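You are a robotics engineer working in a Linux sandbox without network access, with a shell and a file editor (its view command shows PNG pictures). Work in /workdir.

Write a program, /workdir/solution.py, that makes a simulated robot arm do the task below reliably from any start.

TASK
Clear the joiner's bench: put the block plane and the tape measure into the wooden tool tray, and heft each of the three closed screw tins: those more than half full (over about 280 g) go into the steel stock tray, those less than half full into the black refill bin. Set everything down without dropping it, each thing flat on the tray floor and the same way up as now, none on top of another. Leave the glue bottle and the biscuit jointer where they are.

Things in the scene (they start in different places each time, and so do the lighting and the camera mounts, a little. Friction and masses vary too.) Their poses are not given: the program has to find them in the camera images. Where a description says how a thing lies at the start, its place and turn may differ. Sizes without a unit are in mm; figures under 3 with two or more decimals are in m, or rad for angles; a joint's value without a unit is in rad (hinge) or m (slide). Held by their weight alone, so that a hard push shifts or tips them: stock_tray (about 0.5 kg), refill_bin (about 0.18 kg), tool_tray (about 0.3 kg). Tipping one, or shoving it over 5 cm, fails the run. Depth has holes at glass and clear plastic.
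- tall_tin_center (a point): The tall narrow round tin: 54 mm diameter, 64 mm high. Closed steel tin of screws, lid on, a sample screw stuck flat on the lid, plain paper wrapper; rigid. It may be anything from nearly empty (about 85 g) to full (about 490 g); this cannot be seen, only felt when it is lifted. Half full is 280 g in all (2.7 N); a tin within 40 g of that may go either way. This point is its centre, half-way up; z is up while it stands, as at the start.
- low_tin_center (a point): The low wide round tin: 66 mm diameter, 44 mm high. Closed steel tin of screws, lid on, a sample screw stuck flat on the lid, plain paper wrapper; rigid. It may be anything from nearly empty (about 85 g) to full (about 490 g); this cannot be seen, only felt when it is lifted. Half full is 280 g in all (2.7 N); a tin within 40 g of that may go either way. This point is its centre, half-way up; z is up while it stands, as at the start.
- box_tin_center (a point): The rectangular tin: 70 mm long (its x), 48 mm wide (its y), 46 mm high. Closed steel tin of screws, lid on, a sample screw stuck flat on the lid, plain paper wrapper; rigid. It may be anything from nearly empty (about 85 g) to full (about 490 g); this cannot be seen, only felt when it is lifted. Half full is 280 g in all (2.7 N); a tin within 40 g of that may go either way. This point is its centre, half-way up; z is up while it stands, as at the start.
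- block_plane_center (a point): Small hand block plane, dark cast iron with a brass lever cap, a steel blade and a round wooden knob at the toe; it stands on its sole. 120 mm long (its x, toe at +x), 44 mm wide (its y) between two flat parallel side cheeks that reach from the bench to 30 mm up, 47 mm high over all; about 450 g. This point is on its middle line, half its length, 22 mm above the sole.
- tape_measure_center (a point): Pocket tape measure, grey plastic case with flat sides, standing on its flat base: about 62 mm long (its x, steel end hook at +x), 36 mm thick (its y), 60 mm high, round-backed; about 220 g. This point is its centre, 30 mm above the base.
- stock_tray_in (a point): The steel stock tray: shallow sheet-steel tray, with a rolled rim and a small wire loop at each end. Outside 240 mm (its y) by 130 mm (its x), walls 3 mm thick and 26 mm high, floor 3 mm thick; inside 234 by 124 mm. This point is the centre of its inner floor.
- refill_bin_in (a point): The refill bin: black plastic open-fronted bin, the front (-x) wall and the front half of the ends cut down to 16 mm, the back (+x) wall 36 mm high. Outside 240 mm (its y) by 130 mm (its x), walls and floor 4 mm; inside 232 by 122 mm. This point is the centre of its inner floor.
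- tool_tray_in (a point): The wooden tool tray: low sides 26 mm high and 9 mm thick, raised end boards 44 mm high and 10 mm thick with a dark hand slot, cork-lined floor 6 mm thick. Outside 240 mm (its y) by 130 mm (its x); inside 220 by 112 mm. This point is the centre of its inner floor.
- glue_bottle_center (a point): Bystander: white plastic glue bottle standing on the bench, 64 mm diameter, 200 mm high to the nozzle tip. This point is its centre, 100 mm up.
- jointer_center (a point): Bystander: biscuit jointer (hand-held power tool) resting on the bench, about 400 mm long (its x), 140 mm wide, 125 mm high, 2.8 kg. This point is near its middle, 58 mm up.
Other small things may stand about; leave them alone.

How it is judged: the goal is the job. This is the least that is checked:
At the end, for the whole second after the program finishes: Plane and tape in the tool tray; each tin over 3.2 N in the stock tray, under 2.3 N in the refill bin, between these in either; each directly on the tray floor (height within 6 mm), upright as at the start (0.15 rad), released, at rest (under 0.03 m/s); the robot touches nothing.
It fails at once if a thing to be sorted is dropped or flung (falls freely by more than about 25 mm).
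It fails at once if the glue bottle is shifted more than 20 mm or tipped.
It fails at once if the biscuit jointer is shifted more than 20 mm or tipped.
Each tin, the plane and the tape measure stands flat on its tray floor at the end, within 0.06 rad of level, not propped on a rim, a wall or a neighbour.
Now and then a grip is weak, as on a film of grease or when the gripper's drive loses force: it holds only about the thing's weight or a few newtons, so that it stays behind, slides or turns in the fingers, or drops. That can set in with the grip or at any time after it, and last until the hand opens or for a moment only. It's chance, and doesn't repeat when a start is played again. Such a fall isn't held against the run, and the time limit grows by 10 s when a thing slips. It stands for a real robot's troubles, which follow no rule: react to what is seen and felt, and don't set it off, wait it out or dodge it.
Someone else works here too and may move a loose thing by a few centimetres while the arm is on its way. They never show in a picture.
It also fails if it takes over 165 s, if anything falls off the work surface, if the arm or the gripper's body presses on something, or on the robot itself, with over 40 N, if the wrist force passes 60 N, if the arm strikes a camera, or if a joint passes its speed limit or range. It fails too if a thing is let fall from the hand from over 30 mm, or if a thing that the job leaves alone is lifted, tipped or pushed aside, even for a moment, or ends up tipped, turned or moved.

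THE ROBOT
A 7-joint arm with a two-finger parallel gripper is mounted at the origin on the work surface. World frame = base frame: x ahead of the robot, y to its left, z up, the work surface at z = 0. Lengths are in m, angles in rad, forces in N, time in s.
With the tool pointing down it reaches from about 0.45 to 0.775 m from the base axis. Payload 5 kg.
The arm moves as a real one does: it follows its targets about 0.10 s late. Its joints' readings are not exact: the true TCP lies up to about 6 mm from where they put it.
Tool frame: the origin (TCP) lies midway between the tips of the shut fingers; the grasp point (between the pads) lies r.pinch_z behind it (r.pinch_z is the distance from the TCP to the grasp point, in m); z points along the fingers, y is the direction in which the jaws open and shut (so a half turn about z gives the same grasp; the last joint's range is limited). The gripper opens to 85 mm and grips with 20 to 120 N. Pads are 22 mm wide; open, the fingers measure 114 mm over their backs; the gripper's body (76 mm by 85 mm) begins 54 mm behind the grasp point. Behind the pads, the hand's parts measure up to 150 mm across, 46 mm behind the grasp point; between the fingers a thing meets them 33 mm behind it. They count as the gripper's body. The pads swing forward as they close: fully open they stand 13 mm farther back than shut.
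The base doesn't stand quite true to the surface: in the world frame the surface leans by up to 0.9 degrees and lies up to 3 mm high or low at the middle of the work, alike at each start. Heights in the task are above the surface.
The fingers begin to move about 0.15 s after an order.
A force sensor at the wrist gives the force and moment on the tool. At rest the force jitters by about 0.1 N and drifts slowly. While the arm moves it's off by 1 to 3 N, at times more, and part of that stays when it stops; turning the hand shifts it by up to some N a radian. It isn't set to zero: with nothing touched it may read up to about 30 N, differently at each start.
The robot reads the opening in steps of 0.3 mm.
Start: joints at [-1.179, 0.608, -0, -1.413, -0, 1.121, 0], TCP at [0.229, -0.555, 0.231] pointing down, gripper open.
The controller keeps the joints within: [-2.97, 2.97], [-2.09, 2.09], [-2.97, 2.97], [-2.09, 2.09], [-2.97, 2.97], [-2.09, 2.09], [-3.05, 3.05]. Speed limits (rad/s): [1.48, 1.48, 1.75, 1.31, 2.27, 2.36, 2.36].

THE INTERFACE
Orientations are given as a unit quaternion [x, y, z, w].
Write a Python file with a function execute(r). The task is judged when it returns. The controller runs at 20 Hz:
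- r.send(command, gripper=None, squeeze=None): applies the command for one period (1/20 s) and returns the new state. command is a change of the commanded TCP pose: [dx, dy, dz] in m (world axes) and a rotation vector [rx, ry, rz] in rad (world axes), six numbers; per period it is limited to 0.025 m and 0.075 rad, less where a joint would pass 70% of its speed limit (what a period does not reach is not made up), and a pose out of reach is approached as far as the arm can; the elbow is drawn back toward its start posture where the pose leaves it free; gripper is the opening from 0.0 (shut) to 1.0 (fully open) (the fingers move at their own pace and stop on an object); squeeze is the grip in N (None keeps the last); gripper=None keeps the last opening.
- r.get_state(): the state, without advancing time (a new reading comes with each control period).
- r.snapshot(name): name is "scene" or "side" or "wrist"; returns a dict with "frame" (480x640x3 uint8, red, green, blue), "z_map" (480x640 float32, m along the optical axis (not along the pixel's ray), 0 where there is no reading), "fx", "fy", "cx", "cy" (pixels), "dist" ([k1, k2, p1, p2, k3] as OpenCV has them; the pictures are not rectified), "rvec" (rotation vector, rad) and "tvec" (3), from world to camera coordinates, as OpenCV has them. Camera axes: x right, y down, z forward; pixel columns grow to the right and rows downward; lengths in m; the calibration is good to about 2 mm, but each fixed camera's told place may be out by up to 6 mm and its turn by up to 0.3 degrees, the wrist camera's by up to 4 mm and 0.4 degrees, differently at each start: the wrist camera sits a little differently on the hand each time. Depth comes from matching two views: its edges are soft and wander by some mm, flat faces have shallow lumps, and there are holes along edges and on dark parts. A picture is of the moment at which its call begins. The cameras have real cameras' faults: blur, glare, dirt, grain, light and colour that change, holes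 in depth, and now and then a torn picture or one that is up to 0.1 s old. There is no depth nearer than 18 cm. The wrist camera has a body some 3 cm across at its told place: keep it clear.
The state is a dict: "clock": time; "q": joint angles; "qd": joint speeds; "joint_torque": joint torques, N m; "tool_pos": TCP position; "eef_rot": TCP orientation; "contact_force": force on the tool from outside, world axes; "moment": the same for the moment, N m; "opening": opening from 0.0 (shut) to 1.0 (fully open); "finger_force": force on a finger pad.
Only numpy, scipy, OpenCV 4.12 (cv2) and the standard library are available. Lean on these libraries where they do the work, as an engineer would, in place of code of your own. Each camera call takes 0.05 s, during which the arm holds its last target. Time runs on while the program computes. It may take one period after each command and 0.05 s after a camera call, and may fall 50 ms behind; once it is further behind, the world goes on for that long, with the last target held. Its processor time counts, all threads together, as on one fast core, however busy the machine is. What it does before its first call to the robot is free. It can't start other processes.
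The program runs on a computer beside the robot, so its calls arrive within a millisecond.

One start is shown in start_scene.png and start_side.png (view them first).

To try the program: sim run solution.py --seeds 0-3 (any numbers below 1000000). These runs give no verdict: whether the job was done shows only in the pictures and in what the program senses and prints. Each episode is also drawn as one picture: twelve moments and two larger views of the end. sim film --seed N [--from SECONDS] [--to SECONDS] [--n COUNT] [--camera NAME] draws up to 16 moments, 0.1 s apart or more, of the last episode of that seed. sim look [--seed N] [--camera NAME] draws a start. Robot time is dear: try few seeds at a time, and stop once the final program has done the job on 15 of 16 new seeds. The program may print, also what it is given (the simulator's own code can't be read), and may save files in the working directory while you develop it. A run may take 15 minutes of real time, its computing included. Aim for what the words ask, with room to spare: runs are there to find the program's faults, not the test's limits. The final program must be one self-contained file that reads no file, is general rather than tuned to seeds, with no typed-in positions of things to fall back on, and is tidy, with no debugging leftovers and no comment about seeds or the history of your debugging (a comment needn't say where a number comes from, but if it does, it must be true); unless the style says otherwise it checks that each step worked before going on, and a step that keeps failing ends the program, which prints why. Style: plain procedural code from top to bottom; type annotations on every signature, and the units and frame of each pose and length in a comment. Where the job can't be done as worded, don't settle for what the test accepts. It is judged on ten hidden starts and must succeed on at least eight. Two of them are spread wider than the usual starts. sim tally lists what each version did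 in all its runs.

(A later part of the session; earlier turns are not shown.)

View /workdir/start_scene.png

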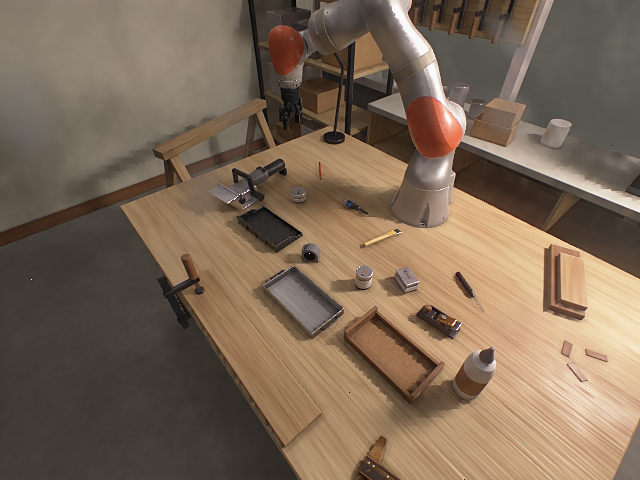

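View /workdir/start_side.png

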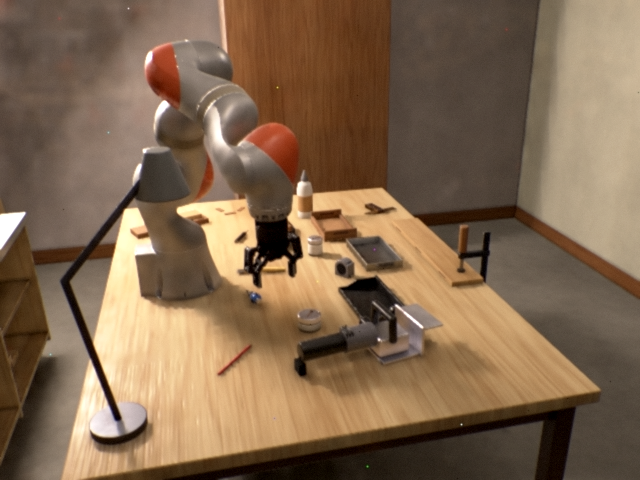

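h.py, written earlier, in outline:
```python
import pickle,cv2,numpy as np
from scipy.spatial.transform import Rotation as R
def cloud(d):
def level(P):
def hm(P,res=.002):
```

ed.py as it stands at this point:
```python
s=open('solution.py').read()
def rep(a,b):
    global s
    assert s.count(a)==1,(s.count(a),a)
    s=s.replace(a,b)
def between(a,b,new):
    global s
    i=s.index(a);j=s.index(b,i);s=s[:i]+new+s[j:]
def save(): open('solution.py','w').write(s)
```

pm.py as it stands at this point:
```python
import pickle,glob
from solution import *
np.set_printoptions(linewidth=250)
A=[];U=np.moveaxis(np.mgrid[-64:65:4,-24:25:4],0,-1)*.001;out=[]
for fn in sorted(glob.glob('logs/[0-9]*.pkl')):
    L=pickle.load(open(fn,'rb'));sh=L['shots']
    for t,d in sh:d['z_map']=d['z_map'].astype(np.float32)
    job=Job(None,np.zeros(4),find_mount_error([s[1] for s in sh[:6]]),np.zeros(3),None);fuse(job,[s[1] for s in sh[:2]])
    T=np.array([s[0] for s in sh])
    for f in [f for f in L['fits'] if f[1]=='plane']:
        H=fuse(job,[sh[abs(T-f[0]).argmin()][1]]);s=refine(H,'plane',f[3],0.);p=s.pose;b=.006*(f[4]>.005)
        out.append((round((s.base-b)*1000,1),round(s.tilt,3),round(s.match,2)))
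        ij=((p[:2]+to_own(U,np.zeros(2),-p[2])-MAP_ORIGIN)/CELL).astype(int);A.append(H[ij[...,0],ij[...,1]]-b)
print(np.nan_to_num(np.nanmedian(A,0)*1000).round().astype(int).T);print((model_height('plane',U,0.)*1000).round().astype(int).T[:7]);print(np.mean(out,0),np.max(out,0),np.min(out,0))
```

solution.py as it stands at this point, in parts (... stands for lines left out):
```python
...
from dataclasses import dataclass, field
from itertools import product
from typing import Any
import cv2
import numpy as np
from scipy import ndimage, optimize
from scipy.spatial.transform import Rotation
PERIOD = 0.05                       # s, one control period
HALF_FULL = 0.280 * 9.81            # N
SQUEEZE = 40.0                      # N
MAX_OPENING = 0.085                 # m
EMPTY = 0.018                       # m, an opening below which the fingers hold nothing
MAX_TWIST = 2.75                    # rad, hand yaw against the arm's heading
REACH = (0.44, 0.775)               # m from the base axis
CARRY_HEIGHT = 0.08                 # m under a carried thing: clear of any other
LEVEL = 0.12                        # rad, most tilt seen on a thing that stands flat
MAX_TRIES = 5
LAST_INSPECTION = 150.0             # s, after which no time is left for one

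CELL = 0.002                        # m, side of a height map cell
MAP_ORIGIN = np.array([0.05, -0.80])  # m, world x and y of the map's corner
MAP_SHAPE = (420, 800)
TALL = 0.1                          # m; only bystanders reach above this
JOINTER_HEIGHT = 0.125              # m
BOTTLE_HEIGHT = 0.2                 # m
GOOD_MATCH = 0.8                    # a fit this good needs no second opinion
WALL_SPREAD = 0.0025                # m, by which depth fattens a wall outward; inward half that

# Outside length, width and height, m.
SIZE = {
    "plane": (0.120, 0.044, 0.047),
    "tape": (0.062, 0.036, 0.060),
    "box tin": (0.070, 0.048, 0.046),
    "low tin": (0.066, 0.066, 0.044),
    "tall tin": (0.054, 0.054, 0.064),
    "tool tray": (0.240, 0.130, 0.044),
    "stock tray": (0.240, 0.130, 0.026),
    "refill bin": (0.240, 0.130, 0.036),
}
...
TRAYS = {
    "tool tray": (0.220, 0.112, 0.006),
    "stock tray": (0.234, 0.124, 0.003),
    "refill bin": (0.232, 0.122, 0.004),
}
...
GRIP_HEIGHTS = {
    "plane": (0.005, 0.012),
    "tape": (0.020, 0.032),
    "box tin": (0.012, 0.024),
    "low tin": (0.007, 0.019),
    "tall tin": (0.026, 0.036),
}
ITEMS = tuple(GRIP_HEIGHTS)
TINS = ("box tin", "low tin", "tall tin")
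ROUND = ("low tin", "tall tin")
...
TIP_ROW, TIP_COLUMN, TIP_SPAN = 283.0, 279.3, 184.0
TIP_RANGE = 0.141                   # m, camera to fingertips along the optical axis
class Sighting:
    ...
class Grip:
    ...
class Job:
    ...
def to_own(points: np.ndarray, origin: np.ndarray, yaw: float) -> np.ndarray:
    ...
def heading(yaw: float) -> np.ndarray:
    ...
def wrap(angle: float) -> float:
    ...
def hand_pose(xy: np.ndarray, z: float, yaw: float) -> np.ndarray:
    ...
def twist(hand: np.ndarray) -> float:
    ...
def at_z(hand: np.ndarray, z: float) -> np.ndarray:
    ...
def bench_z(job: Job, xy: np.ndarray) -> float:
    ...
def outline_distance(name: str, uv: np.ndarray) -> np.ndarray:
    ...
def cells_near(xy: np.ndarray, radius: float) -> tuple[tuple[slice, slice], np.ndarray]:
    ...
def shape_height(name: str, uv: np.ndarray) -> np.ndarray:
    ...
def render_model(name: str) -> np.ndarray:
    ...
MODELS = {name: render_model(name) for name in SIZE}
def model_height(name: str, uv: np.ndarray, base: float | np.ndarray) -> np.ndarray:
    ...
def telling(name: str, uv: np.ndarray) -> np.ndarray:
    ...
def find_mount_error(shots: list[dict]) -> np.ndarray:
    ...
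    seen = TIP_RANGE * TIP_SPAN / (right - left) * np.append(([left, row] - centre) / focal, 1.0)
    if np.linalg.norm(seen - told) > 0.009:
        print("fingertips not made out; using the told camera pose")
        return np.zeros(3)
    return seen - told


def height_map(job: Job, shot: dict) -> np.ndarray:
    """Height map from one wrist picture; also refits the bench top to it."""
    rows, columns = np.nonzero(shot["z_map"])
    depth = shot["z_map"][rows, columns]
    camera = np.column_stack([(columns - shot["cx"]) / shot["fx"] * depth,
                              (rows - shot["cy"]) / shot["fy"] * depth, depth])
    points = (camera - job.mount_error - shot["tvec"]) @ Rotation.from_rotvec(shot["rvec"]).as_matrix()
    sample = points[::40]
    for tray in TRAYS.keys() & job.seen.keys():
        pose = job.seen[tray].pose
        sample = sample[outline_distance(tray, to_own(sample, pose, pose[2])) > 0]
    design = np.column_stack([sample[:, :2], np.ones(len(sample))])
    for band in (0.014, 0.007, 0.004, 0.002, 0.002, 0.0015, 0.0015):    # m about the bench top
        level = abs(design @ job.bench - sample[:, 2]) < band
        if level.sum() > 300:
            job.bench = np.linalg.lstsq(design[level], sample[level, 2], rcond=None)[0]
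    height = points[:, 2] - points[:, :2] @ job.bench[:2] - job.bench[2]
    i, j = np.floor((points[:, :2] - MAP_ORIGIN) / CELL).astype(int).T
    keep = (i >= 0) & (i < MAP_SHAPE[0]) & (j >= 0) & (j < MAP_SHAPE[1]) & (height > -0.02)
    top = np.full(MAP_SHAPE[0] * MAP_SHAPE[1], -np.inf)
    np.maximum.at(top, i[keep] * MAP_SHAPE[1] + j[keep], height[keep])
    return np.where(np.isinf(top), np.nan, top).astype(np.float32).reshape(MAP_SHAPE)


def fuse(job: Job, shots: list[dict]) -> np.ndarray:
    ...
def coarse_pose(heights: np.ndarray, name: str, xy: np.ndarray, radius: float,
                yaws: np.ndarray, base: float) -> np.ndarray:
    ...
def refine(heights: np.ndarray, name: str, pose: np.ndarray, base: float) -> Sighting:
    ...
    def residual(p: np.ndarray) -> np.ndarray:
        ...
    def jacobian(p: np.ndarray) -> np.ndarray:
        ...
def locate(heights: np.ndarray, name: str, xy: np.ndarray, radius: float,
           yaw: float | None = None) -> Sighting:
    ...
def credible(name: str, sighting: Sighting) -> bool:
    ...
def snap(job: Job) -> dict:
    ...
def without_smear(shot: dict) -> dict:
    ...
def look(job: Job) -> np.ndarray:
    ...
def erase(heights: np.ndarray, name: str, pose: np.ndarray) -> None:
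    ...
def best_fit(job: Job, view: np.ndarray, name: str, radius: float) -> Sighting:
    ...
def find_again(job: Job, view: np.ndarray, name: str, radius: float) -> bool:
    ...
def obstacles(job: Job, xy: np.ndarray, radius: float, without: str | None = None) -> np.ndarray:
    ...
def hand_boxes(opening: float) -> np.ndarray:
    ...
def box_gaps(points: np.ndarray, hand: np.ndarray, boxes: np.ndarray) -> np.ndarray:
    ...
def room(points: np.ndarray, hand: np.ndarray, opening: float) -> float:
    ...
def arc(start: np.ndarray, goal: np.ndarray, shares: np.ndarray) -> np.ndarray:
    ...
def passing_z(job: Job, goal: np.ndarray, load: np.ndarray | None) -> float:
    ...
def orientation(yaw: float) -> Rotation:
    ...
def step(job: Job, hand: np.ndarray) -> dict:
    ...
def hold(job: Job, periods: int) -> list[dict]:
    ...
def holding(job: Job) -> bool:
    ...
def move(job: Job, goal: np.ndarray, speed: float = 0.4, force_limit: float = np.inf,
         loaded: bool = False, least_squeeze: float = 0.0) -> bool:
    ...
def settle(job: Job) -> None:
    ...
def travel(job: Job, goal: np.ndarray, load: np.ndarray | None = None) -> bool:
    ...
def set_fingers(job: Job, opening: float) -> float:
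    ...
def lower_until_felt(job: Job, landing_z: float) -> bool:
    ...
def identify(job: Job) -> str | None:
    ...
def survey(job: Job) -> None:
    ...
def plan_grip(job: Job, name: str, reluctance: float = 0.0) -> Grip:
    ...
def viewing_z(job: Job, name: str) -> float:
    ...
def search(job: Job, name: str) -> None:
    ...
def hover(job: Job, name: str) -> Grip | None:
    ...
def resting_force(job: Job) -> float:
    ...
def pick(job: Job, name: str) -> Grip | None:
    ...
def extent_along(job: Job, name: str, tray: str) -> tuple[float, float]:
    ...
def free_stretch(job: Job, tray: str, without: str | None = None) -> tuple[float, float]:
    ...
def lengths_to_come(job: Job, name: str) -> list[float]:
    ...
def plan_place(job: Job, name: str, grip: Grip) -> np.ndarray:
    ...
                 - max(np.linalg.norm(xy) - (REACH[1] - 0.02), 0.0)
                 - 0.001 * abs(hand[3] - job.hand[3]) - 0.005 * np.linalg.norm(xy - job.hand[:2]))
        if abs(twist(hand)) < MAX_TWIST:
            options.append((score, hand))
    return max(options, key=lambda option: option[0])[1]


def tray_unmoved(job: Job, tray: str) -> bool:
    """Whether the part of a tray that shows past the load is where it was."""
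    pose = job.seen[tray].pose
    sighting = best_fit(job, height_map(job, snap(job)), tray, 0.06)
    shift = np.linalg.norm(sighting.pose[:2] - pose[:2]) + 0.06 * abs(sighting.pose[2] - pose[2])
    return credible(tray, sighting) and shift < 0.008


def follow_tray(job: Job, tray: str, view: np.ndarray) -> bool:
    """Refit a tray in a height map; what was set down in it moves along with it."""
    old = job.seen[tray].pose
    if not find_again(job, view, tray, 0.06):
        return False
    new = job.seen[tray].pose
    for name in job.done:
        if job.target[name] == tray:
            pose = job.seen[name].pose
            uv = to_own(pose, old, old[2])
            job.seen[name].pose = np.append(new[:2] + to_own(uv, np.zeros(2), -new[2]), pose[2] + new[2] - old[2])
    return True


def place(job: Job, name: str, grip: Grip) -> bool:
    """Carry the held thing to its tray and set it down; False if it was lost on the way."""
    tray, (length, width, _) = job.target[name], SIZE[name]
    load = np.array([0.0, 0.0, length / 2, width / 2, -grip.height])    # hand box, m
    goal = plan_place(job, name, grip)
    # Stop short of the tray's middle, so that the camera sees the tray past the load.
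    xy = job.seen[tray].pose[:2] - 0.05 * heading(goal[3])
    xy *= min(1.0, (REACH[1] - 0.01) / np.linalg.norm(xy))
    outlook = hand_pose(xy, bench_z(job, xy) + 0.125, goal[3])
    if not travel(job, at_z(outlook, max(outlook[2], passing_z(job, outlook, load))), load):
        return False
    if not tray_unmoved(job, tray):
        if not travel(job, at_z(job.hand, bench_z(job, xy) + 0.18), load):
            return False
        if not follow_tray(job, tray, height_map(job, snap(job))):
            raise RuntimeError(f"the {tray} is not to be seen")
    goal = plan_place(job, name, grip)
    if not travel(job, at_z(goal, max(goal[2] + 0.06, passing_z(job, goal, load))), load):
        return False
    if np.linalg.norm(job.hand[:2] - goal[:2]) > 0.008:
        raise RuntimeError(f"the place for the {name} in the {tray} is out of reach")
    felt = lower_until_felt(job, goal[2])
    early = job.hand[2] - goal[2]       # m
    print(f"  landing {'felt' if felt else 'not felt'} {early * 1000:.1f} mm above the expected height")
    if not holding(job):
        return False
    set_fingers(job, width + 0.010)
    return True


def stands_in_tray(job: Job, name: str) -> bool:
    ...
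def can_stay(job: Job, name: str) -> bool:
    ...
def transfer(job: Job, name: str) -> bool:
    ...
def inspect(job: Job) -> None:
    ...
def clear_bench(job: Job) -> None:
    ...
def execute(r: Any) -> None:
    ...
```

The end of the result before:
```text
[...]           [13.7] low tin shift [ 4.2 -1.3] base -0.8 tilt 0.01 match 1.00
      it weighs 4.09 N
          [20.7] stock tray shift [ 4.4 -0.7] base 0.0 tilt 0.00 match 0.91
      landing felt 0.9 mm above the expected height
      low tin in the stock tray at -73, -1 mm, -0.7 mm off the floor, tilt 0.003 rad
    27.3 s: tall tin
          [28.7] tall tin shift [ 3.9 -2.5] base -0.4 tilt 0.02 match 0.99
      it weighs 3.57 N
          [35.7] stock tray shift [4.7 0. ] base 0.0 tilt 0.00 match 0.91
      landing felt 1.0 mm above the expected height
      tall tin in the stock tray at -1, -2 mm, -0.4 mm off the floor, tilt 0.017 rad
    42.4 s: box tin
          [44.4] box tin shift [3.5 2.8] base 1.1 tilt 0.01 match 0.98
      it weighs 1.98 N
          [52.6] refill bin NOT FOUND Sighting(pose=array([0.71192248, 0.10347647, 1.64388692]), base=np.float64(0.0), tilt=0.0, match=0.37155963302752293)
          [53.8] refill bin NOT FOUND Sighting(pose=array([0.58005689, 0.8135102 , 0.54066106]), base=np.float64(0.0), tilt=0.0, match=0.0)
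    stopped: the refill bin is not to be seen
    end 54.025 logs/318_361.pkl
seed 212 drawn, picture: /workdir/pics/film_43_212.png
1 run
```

```bash
cd /workdir; cat > q5.py <<'E'
import pickle
from solution import *
from h import col
L=pickle.load(open('logs/318_361.pkl','rb'));sh=L['shots']
for t,d in sh:d['z_map']=d['z_map'].astype(np.float32)
job=Job(None,np.zeros(4),find_mount_error([s[1] for s in sh[:6]]),np.zeros(3),None)
job.heights=fuse(job,[s[1] for s in sh[:6]]);identify(job);n='refill bin';p=job.seen[n].pose;print(job.seen[n],job.bench)
A=[]
for t,d in sh[6:-2]:height_map(job,d)
for d in(None,sh[-2][1],sh[-1][1]):
    H=job.heights if d is None else height_map(job,d);print(job.bench,refine(H,n,p,0.),'\n  ',best_fit(job,H,n,.06))
    w,c=cells_near(p,.18);im=cv2.resize(col(np.nan_to_num(H[w],nan=-1)),(600,600),interpolation=0);c=cv2.resize(c,(600,600))
    im[abs(outline_distance(n,to_own(c,p,p[2])))<.0004]=255;A.append(im)
cv2.imwrite('m.png',np.hstack(A))
E
python3 q5.py
```

View /workdir/m.png

```text
Sighting(pose=array([0.70930683, 0.10454416, 1.62869825]), base=np.float64(0.0), tilt=0.0, match=0.8392370572207084) [-0.01503701 -0.01999345  0.00679818]
[-0.00451511 -0.01651413  0.00262556] Sighting(pose=array([0.7093165 , 0.10452857, 1.62933461]), base=np.float64(0.0), tilt=0.0, match=0.8372093023255814) 
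   Sighting(pose=array([0.7093165 , 0.10452857, 1.62933461]), base=np.float64(0.0), tilt=0.0, match=0.8372093023255814)
[ 0.03149087 -0.03093683 -0.01469911] Sighting(pose=array([0.71154418, 0.10319935, 1.63863715]), base=np.float64(0.0), tilt=0.0, match=0.3548387096774194) 
   Sighting(pose=array([0.71148703, 0.10327547, 1.6381301 ]), base=np.float64(0.0), tilt=0.0, match=0.3480278422273782)
[ 0.02613864 -0.02940158 -0.01050914] Sighting(pose=array([1.17096476, 0.61999092, 5.72083263]), base=np.float64(0.0), tilt=0.0, match=0.0) 
   Sighting(pose=array([0.78438938, 0.82289696, 2.87877364]), base=np.float64(0.0), tilt=0.0, match=0.0)
```

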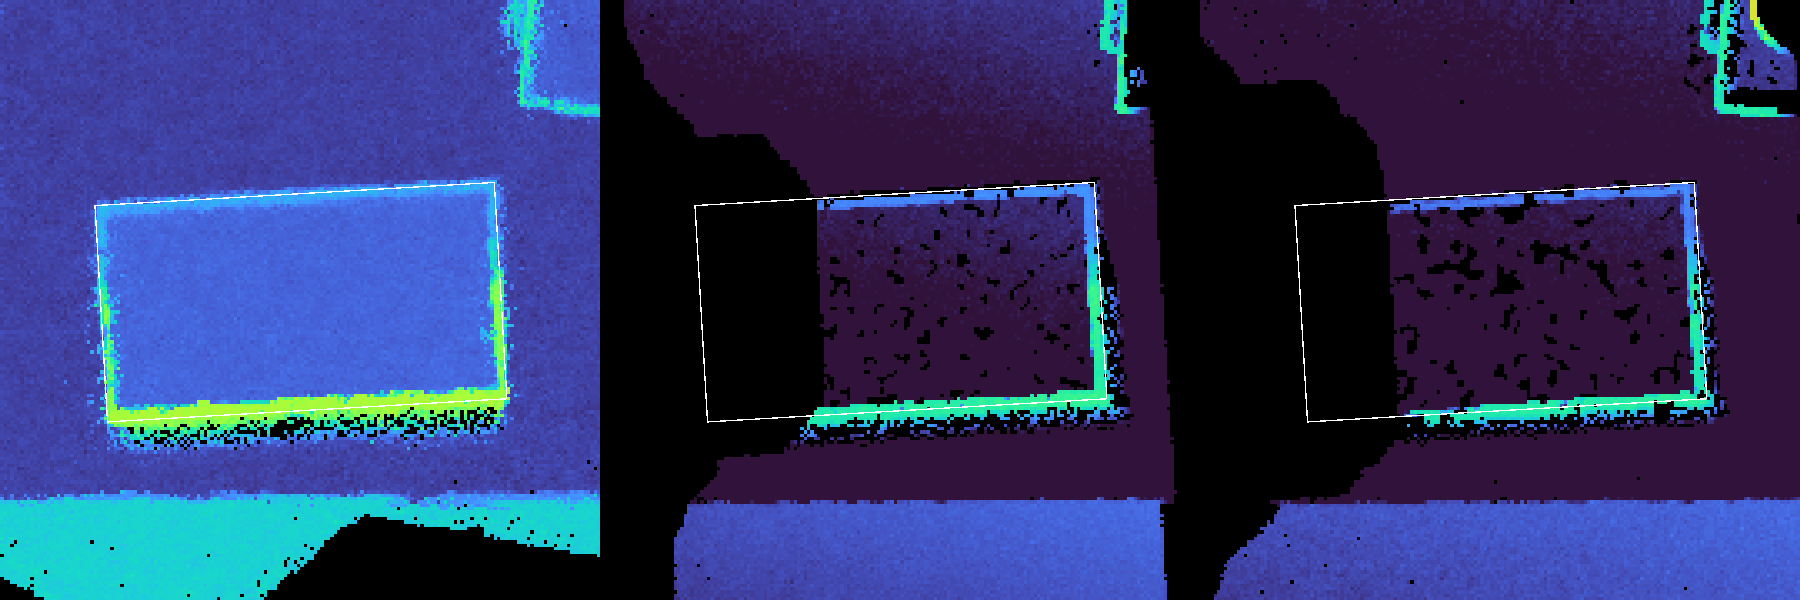

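```bash
cd /workdir; cp solution.py old.py; python3 - <<'E'
from ed import *
between("def height_map(","    top = np.full(MAP_SHAPE[0]",'''def fit_bench(job: Job, points: np.ndarray) -> None:
    """Refit the bench top to world points (m): the nearly level plane that most of them lie on."""
    for tray in TRAYS.keys() & job.seen.keys():
        pose = job.seen[tray].pose
        points = points[outline_distance(tray, to_own(points, pose, pose[2])) > 0]
    if len(points) < 300:
        return
    design, z = np.column_stack([points[:, :2], np.ones(len(points))]), points[:, 2]
    triples = np.random.default_rng(0).integers(len(points), size=(80, 3))
    planes = np.vstack([(np.linalg.pinv(design[triples]) @ z[triples, None])[..., 0], job.bench])
    support = (abs(planes @ design.T - z) < 0.0015).sum(axis=1)
    plane = planes[np.argmax(support * (np.hypot(planes[:, 0], planes[:, 1]) < MAX_LEAN))]
    for band in (0.003, 0.002, 0.0015):     # m about the plane
        level = abs(design @ plane - z) < band
        plane = np.linalg.lstsq(design[level], z[level], rcond=None)[0]
    job.bench = plane


def height_map(job: Job, shot: dict) -> np.ndarray:
    """Height map from one wrist picture; also refits the bench top to it."""
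    rows, columns = np.nonzero(shot["z_map"])
    depth = shot["z_map"][rows, columns]
    camera = np.column_stack([(columns - shot["cx"]) / shot["fx"] * depth,
                              (rows - shot["cy"]) / shot["fy"] * depth, depth])
    points = (camera - job.mount_error - shot["tvec"]) @ Rotation.from_rotvec(shot["rvec"]).as_matrix()
    i, j = np.floor((points[:, :2] - MAP_ORIGIN) / CELL).astype(int).T
    keep = (i >= 0) & (i < MAP_SHAPE[0]) & (j >= 0) & (j < MAP_SHAPE[1]) & (points[:, 2] > -0.04)
    points, i, j = points[keep], i[keep], j[keep]
    raised = (job.heights[i[::40], j[::40]] > 0.005) | (points[::40, 2] > 0.025)
    fit_bench(job, points[::40][~raised])
    height = points[:, 2] - points[:, :2] @ job.bench[:2] - job.bench[2]
''')
rep("i[keep] * MAP_SHAPE[1] + j[keep], height[keep])","i * MAP_SHAPE[1] + j, height)")
rep("TALL = 0.1 ","MAX_LEAN = 0.04                     # rad, of the bench top as the camera sees it\nTALL = 0.1 ")
save()
E
sed -i 's/np.zeros(3),None)/np.zeros(3),np.full(MAP_SHAPE,np.nan,np.float32))/' q5.py t.py; python3 q5.py; cat > q6.py <<'E'
import pickle,glob,time,old
from solution import *
for fn in sorted(glob.glob('logs/[0-9]*.pkl')):
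    L=pickle.load(open(fn,'rb'));sh=L['shots']
    for t,d in sh:d['z_map']=d['z_map'].astype(np.float32)
    job=Job(None,np.zeros(4),find_mount_error([s[1] for s in sh[:6]]),np.zeros(3),np.full(MAP_SHAPE,np.nan,np.float32))
    job.heights=fuse(job,[s[1] for s in sh[:6]]);m=identify(job);B=[];D=[]
    jo=old.Job(None,None,job.mount_error,job.bench.copy(),None,job.seen);t0=0
    for t,d in sh[6:]:
        t1=time.time();height_map(job,d);t0+=time.time()-t1;old.height_map(jo,d);c=-Rotation.from_rotvec(d['rvec']).as_matrix().T@d['tvec']
        B.append(job.bench[:2]);D.append(bench_z(job,c)-bench_z(jo,c))
    print(fn,m,round(min(s.match for s in job.seen.values()),2),np.min(B,0).round(3),np.max(B,0).round(3),(np.sort(np.abs(D))[-3:]*1000).round(1),round(t0/len(B),3))
E
python3 q6.py
```

```text
Sighting(pose=array([0.70930027, 0.10453214, 1.62866297]), base=np.float64(0.0), tilt=0.0, match=0.8362892223738063) [-0.01481047 -0.01986901  0.00663382]
[-0.00450529 -0.01650876  0.00262181] Sighting(pose=array([0.70930961, 0.10451818, 1.6293251 ]), base=np.float64(0.0), tilt=0.0, match=0.8360655737704918) 
   Sighting(pose=array([0.70930961, 0.10451818, 1.6293251 ]), base=np.float64(0.0), tilt=0.0, match=0.8360655737704918)
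[-0.01025782 -0.02145376  0.00358005] Sighting(pose=array([0.71148457, 0.10323018, 1.63356875]), base=np.float64(0.0), tilt=0.0, match=0.9166666666666666) 
   Sighting(pose=array([0.71148457, 0.10323018, 1.63356875]), base=np.float64(0.0), tilt=0.0, match=0.9166666666666666)
[-0.00980141 -0.02141891  0.00316936] Sighting(pose=array([0.71211334, 0.10314003, 1.63677369]), base=np.float64(0.0), tilt=0.0, match=0.9434889434889435) 
   Sighting(pose=array([0.71211334, 0.10314003, 1.63677369]), base=np.float64(0.0), tilt=0.0, match=0.9434889434889435)
logs/313_379.pkl None 0.87 [-0.015 -0.018] [-0.01  -0.008] [0. 0. 0.] 0.022
logs/318_361.pkl None 0.71 [-0.014 -0.023] [-0.005 -0.017] [ 0.   9.2 10. ] 0.021
logs/328_340.pkl None 0.87 [-0.015 -0.017] [-0.008 -0.007] [0. 0. 0.] 0.027
logs/335_389.pkl None 0.86 [-0.014 -0.019] [-0.007 -0.006] [0. 0. 0.] 0.019
logs/338_349.pkl None 0.86 [-0.015 -0.02 ] [-0.007 -0.01 ] [0. 0. 0.] 0.02
logs/379_409.pkl None 0.92 [-0.013 -0.017] [-0.009 -0.01 ] [0. 0. 0.] 0.016
logs/381_152.pkl None 0.88 [-0.016 -0.02 ] [-0.006 -0.012] [0. 0. 0.] 0.02
logs/395_403.pkl None 0.87 [-0.014 -0.016] [-0.007 -0.008] [0. 0. 0.] 0.015
logs/406_338.pkl None 0.89 [-0.012 -0.015] [-0.006 -0.005] [0. 0. 0.] 0.021
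logs/410_151.pkl None 0.85 [-0.014 -0.02 ] [-0.006 -0.009] [0. 0. 0.] 0.017
logs/432_371.pkl None 0.9 [-0.014 -0.015] [-0.009 -0.008] [0. 0. 0.] 0.019
logs/433_369.pkl None 0.9 [-0.013 -0.016] [-0.008 -0.008] [0.  0.  0.1] 0.019
logs/462_240.pkl None 0.89 [-0.015 -0.019] [-0.011 -0.008] [0. 0. 0.] 0.018
logs/479_345.pkl None 0.83 [-0.016 -0.021] [-0.009 -0.014] [0. 0. 0.] 0.017
logs/484_319.pkl None 0.71 [-0.016 -0.022] [-0.004 -0.011] [0. 0. 0.] 0.02
```

```bash
cd /workdir; python3 - <<'E'
from ed import *
between("def tray_unmoved(","def follow_tray(",'''def confirm_tray(job: Job, tray: str) -> bool:
    """Whether the part of a tray that shows past the load is about where it was."""
    pose = job.seen[tray].pose
    sighting = best_fit(job, height_map(job, snap(job)), tray, 0.06)
    u, v = to_own(sighting.pose, pose, pose[2])         # m, tray's frame
    if not credible(tray, sighting) or np.hypot(u, v) + 0.06 * abs(sighting.pose[2] - pose[2]) > 0.008:
        return False
    # Both sides show but only one end, so only the sideways offset is worth taking over.
    pose[:2] += v * heading(pose[2] + np.pi / 2)
    return True


''')
rep("tray_unmoved(","confirm_tray(")
save()
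E
python3 - <<'E'
import pickle
from solution import *
for fn in('318_361','484_319'):
    sh=pickle.load(open(f'logs/{fn}.pkl','rb'))['shots'][:6]
    for t,d in sh:d['z_map']=d['z_map'].astype(np.float32)
    job=Job(None,np.zeros(4),find_mount_error([s[1] for s in sh]),np.zeros(3),np.full(MAP_SHAPE,np.nan,np.float32))
    job.heights=fuse(job,[s[1] for s in sh]);identify(job);print({n:round(s.match,2) for n,s in job.seen.items()})
E
sim run solution.py --seeds 212 | tail -8; sim run solution.py --seeds 300-307 > r4.txt 2>&1; grep -v -E " in the (tool|stock|refill).* at " r4.txt | grep -v -E "felt (-?0|1)\.[0-9] mm|drawn"
```

```text
{'low tin': 1.0, 'tall tin': 0.99, 'box tin': 0.99, 'tape': 0.97, 'plane': 0.89, 'tool tray': 0.75, 'stock tray': 0.71, 'refill bin': 0.84}
{'low tin': 1.0, 'box tin': 1.0, 'tall tin': 0.98, 'tape': 0.93, 'plane': 0.9, 'stock tray': 0.92, 'refill bin': 0.87, 'tool tray': 0.71}
      plane in the tool tray at -36, -2 mm, 0.3 mm off the floor, tilt 0.014 rad
      tape in the tool tray at 68, -1 mm, 0.5 mm off the floor, tilt 0.016 rad
      box tin in the refill bin at 1, -1 mm, 1.1 mm off the floor, tilt 0.003 rad
      low tin in the stock tray at -70, -1 mm, -1.0 mm off the floor, tilt 0.005 rad
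      tall tin in the stock tray at 1, -3 mm, -0.5 mm off the floor, tilt 0.009 rad
    the bench is clear
seed 212 drawn, picture: /workdir/pics/film_44_212.png
1 run
seed 300: ran (99.02 s, 2.97 s of it while the program computed)
  peaks (forces smoothed over 0.04 s; joint_speed as a share of its limit): {'wrist_N': 21.04, 'joint_speed': 0.56}; upsets: ['tall_tin was moved 15 mm at 28.3 s']
  printed:
    11.2 s: tape
      it weighs 2.26 N
    26.9 s: low tin
      it weighs 4.61 N
    42.2 s: tall tin
      it weighs 2.69 N
    58.0 s: box tin
      it weighs 1.05 N
    75.2 s: plane
      it weighs 3.50 N
    the bench is clear
seed 301: ran (104.09 s, 3.59 s of it while the program computed)
  peaks (forces smoothed over 0.04 s; joint_speed as a share of its limit): {'wrist_N': 18.59, 'joint_speed': 0.59}; upsets: ['tall_tin was moved 23 mm at 12.9 s']
  printed:
    12.1 s: tall tin
      it weighs 4.10 N
      landing felt 10.3 mm above the expected height
    29.9 s: plane
      it weighs 3.84 N
    45.9 s: low tin
      it weighs 2.01 N
    61.6 s: tape
      it weighs 2.26 N
    78.7 s: box tin
      it weighs 1.91 N
    the bench is clear
seed 302: ran (103.22 s, 2.82 s of it while the program computed)
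  peaks (forces smoothed over 0.04 s; joint_speed as a share of its limit): {'wrist_N': 18.52, 'joint_speed': 0.56}; upsets: ['tall_tin was moved 35 mm at 20.8 s']
  printed:
    11.3 s: low tin
      it weighs 3.07 N
    29.3 s: tall tin
      it weighs 1.02 N
    46.4 s: plane
      it weighs 4.73 N
    61.4 s: tape
      it weighs 2.09 N
    78.1 s: box tin
      it weighs 1.82 N
    the bench is clear
seed 303: ran (100.66 s, 3.71 s of it while the program computed)
  peaks (forces smoothed over 0.04 s; joint_speed as a share of its limit): {'wrist_N': 17.09, 'joint_speed': 0.54}
  printed:
    12.1 s: low tin
      it weighs 0.87 N
    27.3 s: box tin
      it weighs 0.81 N
    43.0 s: plane
      it weighs 3.70 N
    60.1 s: tall tin
      it weighs 2.61 N
    78.6 s: tape
      it weighs 1.72 N
    the bench is clear
seed 304: ran (111.32 s, 3.92 s of it while the program computed)
  peaks (forces smoothed over 0.04 s; joint_speed as a share of its limit): {'wrist_N': 17.76, 'joint_speed': 0.53}
  printed:
    12.3 s: box tin
      it weighs 1.58 N
    30.3 s: low tin
      it weighs 4.81 N
    47.4 s: plane
      it weighs 3.66 N
    63.6 s: tall tin
      it weighs 3.20 N
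    80.4 s: tape
      the grip gave way; starting afresh
    88.8 s: tape
      it weighs 2.14 N
    the bench is clear
seed 305: ran (107.52 s, 2.72 s of it while the program computed)
  peaks (forces smoothed over 0.04 s; joint_speed as a share of its limit): {'wrist_N': 15.57, 'joint_speed': 0.55}; upsets: ['tall_tin was moved 32 mm at 12.3 s']
  printed:
    11.2 s: low tin
      it weighs 1.41 N
    26.3 s: tall tin
      the grip gave way; starting afresh
    34.8 s: tall tin
      it weighs 4.64 N
    49.9 s: plane
      it weighs 3.34 N
    67.0 s: tape
      it weighs 2.35 N
    84.3 s: box tin
      it weighs 2.44 N
    the bench is clear
seed 306: ran (116.97 s, 3.67 s of it while the program computed)
  peaks (forces smoothed over 0.04 s; joint_speed as a share of its limit): {'wrist_N': 20.72, 'joint_speed': 0.55}; upsets: ['tall_tin was moved 31 mm at 14.3 s']
  printed:
    12.0 s: plane
      it weighs 5.24 N
    30.3 s: tall tin
      the grip gave way; starting afresh
    39.7 s: tall tin
      it weighs 3.32 N
    53.8 s: low tin
      the grip gave way; starting afresh
    62.2 s: low tin
      it weighs 1.52 N
    76.1 s: box tin
      it weighs 3.83 N
    94.5 s: tape
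      it weighs 1.68 N
    the bench is clear
seed 307: ran (100.23 s, 3.88 s of it while the program computed)
  peaks (forces smoothed over 0.04 s; joint_speed as a share of its limit): {'wrist_N': 13.99, 'joint_speed': 0.54}
  printed:
    12.3 s: low tin
      it weighs 4.45 N
    27.4 s: box tin
      it weighs 3.36 N
    43.1 s: tape
      it weighs 2.12 N
    59.1 s: tall tin
      it weighs 3.93 N
    76.3 s: plane
      it weighs 3.64 N
    the bench is clear
8 run
```

```bash
cd /workdir; sim run solution.py --seeds 308-315 > r5.txt 2>&1; grep -v -E " in the (tool|stock|refill).* at " r5.txt | grep -v -E "felt (-?0|1)\.[0-9] mm|drawn"; python3 - <<'E'
import re,subprocess,cv2,numpy as np
T=open('r4.txt').read()+open('r5.txt').read();I=[]
for b in re.split(r'(?=seed \d+: )',T)[1:]:
    s,t=re.match(r'seed (\d+): \D*([\d.]+)',b).groups()
    o=subprocess.run(f'sim film --seed {s} --from 0 --to {float(t)-.05:.2f} --n 2 --camera scene',shell=True,capture_output=True,text=True).stdout
    im=cv2.imread(o.split()[-1]);d=dict(re.findall(r'(\w+) tin in the (\w+)',b))
    a=np.hstack([im[90:400,130:520],im[90:400,730:1120]]);cv2.putText(a,s+' '+' '.join(k+':'+v for k,v in d.items()),(5,300),0,.6,(0,255,255),2);I.append(a)
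for k in(0,1):cv2.imwrite(f'end{k}.png',np.vstack([np.hstack(I[i:i+2]) for i in range(8*k,8*k+8,2)]))
A=np.array([[float(x) for x in m] for m in re.findall(r', (-?\d+) mm, (-?[\d.]+) mm off the floor, tilt ([\d.]+)',T)]);print(A.min(0),A.max(0))
print([l for l in T.splitlines() if 'tilt' in l and float(l.split()[-2])>.05])
E
sim tally
```

View /workdir/end0.png

View /workdir/end1.png

```text
seed 308: ran (108.52 s, 3.72 s of it while the program computed)
  peaks (forces smoothed over 0.04 s; joint_speed as a share of its limit): {'wrist_N': 19.14, 'joint_speed': 0.56}; upsets: ['tall_tin was moved 21 mm at 55.0 s']
  printed:
    12.2 s: plane
      it weighs 4.44 N
    29.1 s: tape
      it weighs 2.17 N
    45.6 s: low tin
      it weighs 4.30 N
    62.5 s: box tin
      it weighs 0.94 N
    79.5 s: tall tin
      it weighs 1.22 N
    the bench is clear
seed 309: ran (116.72 s, 3.73 s of it while the program computed)
  peaks (forces smoothed over 0.04 s; joint_speed as a share of its limit): {'wrist_N': 37.85, 'joint_speed': 0.54}
  printed:
    12.2 s: plane
      it weighs 5.18 N
    30.3 s: tall tin
      it weighs 2.85 N
    46.1 s: box tin
      it weighs 2.55 N
    63.9 s: low tin
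      it weighs 4.38 N
    81.4 s: tape
      the grip gave way; starting afresh
    94.2 s: tape
      it weighs 2.29 N
    the bench is clear
seed 310: ran (106.72 s, 3.67 s of it while the program computed)
  peaks (forces smoothed over 0.04 s; joint_speed as a share of its limit): {'wrist_N': 19.41, 'joint_speed': 0.56}
  printed:
    12.1 s: plane
      it weighs 3.87 N
    30.3 s: low tin
      it weighs 4.81 N
    45.7 s: tape
      the grip gave way; starting afresh
    53.8 s: tape
      it weighs 2.34 N
    69.4 s: box tin
      it weighs 4.36 N
    85.5 s: tall tin
      it weighs 2.99 N
    the bench is clear
seed 311: ran (103.6 s, 2.85 s of it while the program computed)
  peaks (forces smoothed over 0.04 s; joint_speed as a share of its limit): {'wrist_N': 21.38, 'joint_speed': 0.52}
  printed:
    11.4 s: box tin
      the grip gave way; starting afresh
    19.3 s: box tin
      it weighs 0.92 N
    32.8 s: tall tin
      it weighs 1.48 N
      landing felt 5.0 mm above the expected height
    47.3 s: tape
      it weighs 2.25 N
    63.0 s: low tin
      it weighs 3.60 N
    79.9 s: plane
      it weighs 4.82 N
    the bench is clear
seed 312: ran (107.67 s, 2.77 s of it while the program computed)
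  peaks (forces smoothed over 0.04 s; joint_speed as a share of its limit): {'wrist_N': 15.67, 'joint_speed': 0.59}; upsets: ['tall_tin was moved 31 mm at 41.9 s']
  printed:
    11.2 s: plane
      it weighs 4.51 N
    26.4 s: low tin
      it weighs 4.42 N
      landing felt 6.0 mm above the expected height
    40.9 s: tall tin
      the grip gave way; starting afresh
    50.3 s: tall tin
      it weighs 4.03 N
    65.2 s: box tin
      it weighs 1.44 N
    82.2 s: tape
      it weighs 1.58 N
    the bench is clear
seed 313: ran (107.12 s, 3.77 s of it while the program computed)
  peaks (forces smoothed over 0.04 s; joint_speed as a share of its limit): {'wrist_N': 16.67, 'joint_speed': 0.55}; upsets: ['tall_tin was moved 16 mm at 12.7 s']
  printed:
    12.2 s: tall tin
      it weighs 4.50 N
    28.0 s: box tin
      it weighs 1.80 N
    43.1 s: low tin
      it weighs 2.93 N
    60.8 s: plane
      it weighs 4.23 N
    77.0 s: tape
      the grip gave way; starting afresh
    86.0 s: tape
      it weighs 2.08 N
    the bench is clear
seed 314: ran (101.07 s, 3.77 s of it while the program computed)
  peaks (forces smoothed over 0.04 s; joint_speed as a share of its limit): {'wrist_N': 21.41, 'joint_speed': 0.52}; upsets: ['tall_tin was moved 18 mm at 12.9 s']
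  printed:
    12.2 s: tall tin
      it weighs 1.19 N
    27.7 s: box tin
      it weighs 3.65 N
    43.1 s: low tin
      it weighs 2.29 N
    60.0 s: plane
      it weighs 4.28 N
    77.0 s: tape
      it weighs 1.92 N
    the bench is clear
seed 315: ran (100.54 s, 3.44 s of it while the program computed)
  peaks (forces smoothed over 0.04 s; joint_speed as a share of its limit): {'wrist_N': 20.73, 'joint_speed': 0.56}
  printed:
    11.9 s: tall tin
      it weighs 1.40 N
    28.0 s: low tin
      it weighs 1.73 N
    45.1 s: plane
      it weighs 3.98 N
    60.7 s: tape
      it weighs 2.40 N
    76.9 s: box tin
      it weighs 3.45 N
    the bench is clear
8 run
[-3.0e+00 -1.2e+00  1.0e-03] [2.   1.2  0.07]
['      tape in the tool tray at 62, 1 mm, 0.1 mm off the floor, tilt 0.070 rad', '      tape in the tool tray at 65, 0 mm, 0.0 mm off the floor, tilt 0.053 rad']
versions 1-3: 7 runs
version 4, dev2.py: 1 runs, on seeds 2; peak wrist force 59 N, highest fall 0 mm, largest shift of a thing to be left alone 0 mm
version 5, dev.py: 3 runs, on seeds 3-5; peak wrist force 22 N, highest fall 0 mm, largest shift of a thing to be left alone 0 mm
version 6, dev2.py: 1 runs, on seeds 6; peak wrist force 25 N, highest fall 0 mm, largest shift of a thing to be left alone 0 mm
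version 7, dev.py: 6 runs, on seeds 7-12; peak wrist force 24 N, highest fall 0 mm, largest shift of a thing to be left alone 0 mm
version 8, dev2.py: 1 runs, on seeds 13; peak wrist force 61 N, highest fall 5 mm, largest shift of a thing to be left alone 0 mm
version 9, dev2.py: 1 runs, on seeds 14; peak wrist force 14 N, highest fall 0 mm, largest shift of a thing to be left alone 0 mm
version 10, dev2.py: 1 runs, on seeds 13; peak wrist force 22 N, highest fall 8 mm, largest shift of a thing to be left alone 0 mm
version 11, dev2.py: 1 runs, on seeds 14; peak wrist force 15 N, highest fall 4 mm, largest shift of a thing to be left alone 0 mm
version 12, solution.py: 4 runs, on seeds 100-103; peak wrist force 34 N, highest fall 25 mm, largest shift of a thing to be left alone 0 mm
version 13, solution.py: 16 runs, on seeds 200-215; peak wrist force 24 N, highest fall 0 mm, largest shift of a thing to be left alone 0 mm
version 14, dev.py: 1 runs, on seeds 212; peak wrist force 18 N, highest fall 0 mm, largest shift of a thing to be left alone 0 mm
version 15, solution.py as it stands: 17 runs, on seeds 212,300-315; peak wrist force 38 N, highest fall 0 mm, largest shift of a thing to be left alone 0 mm
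```

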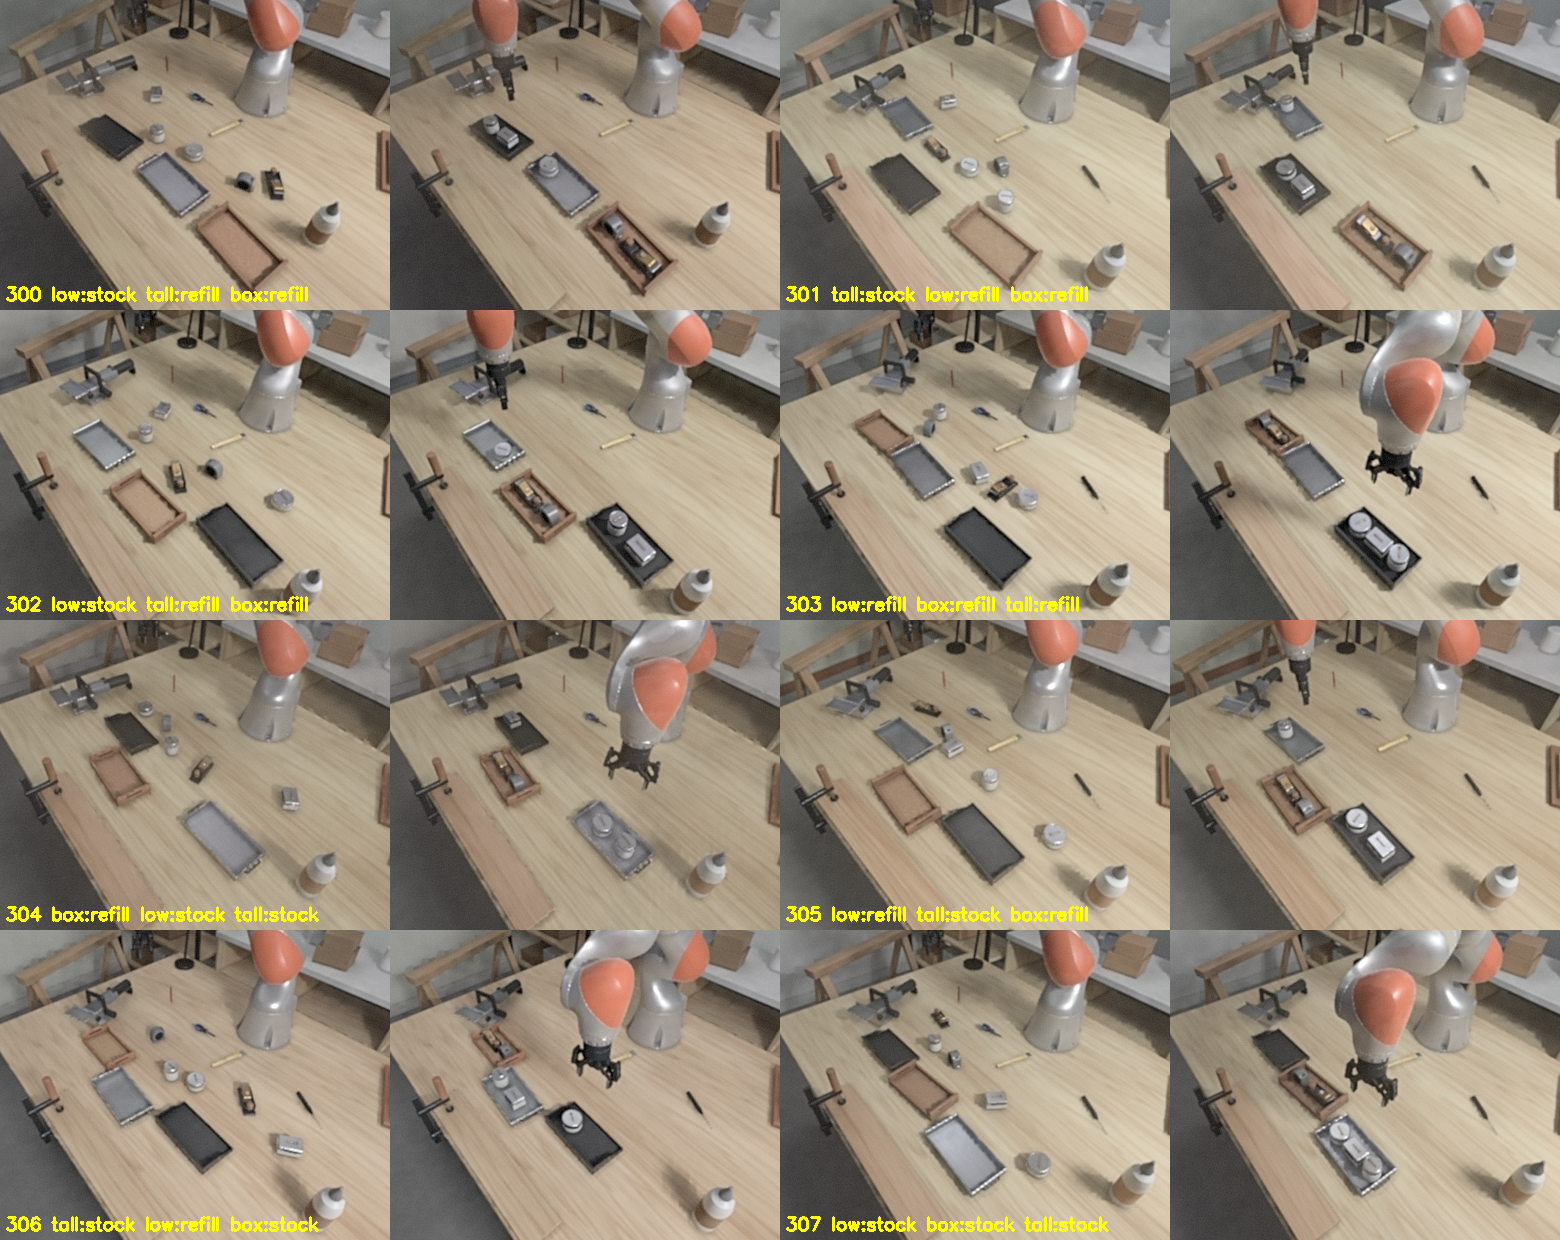

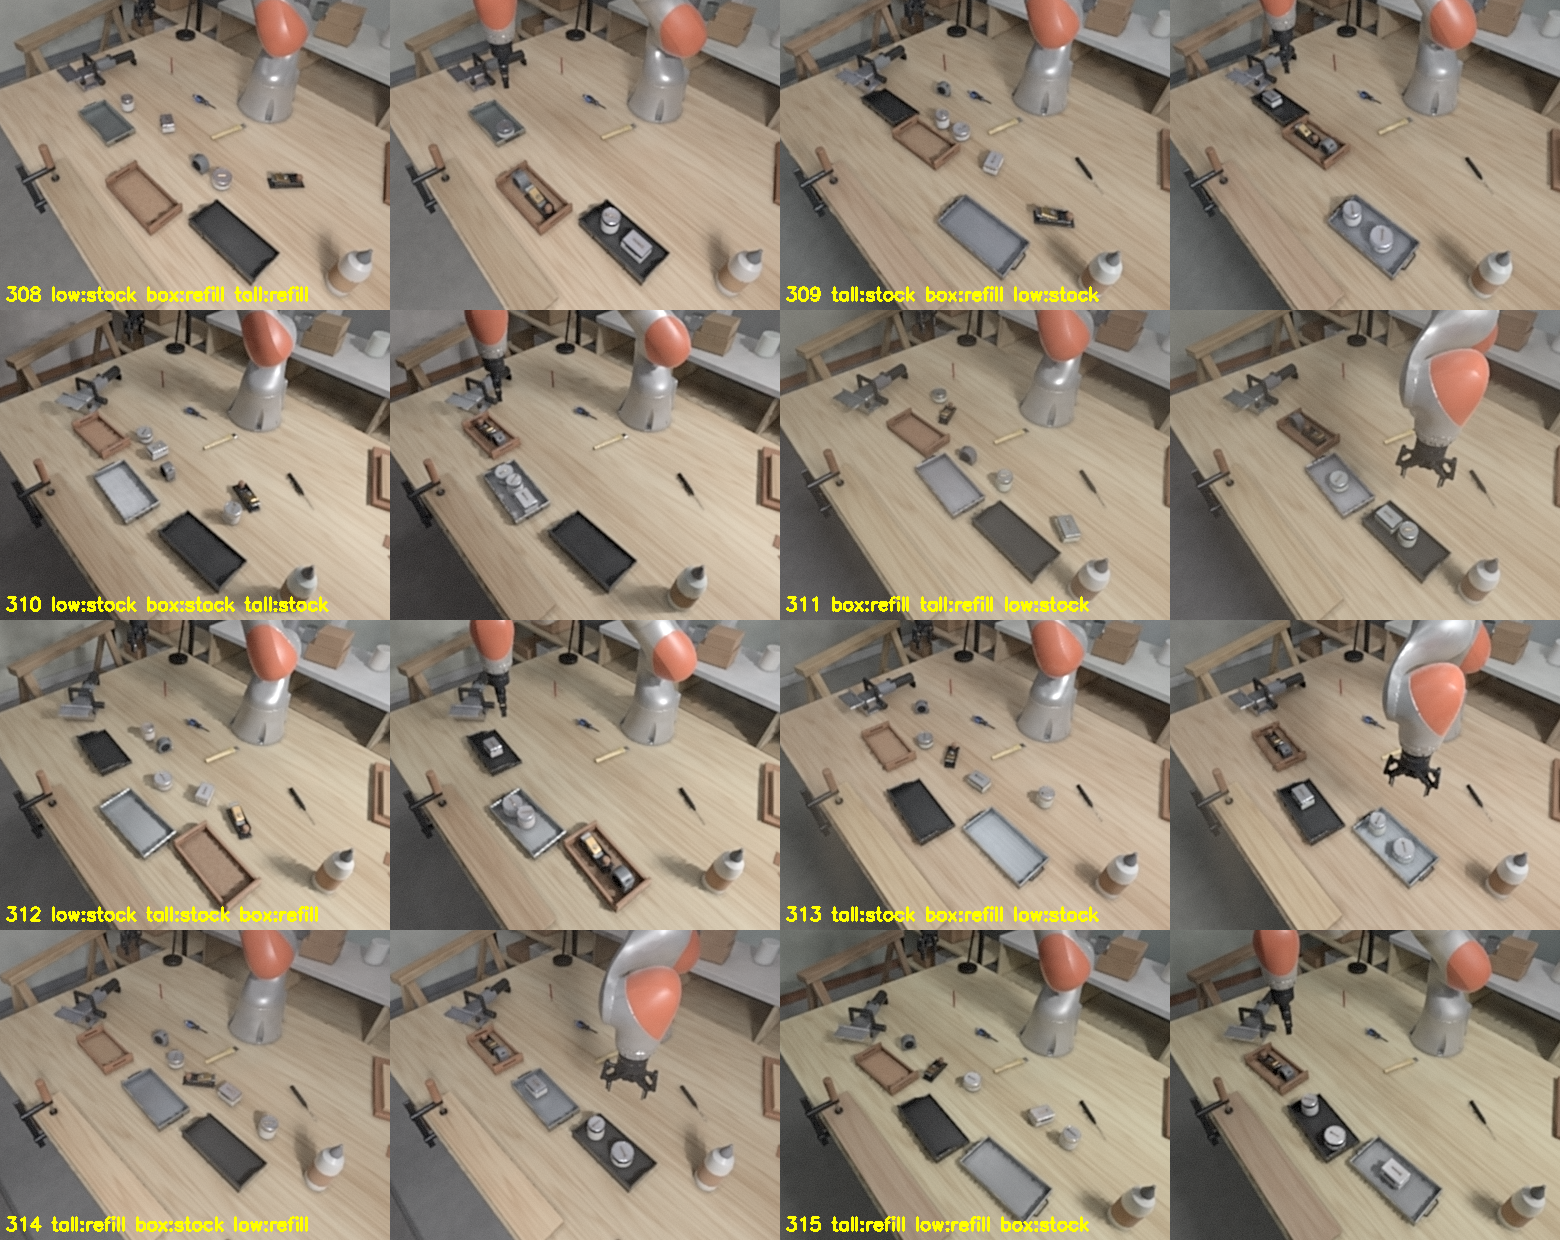

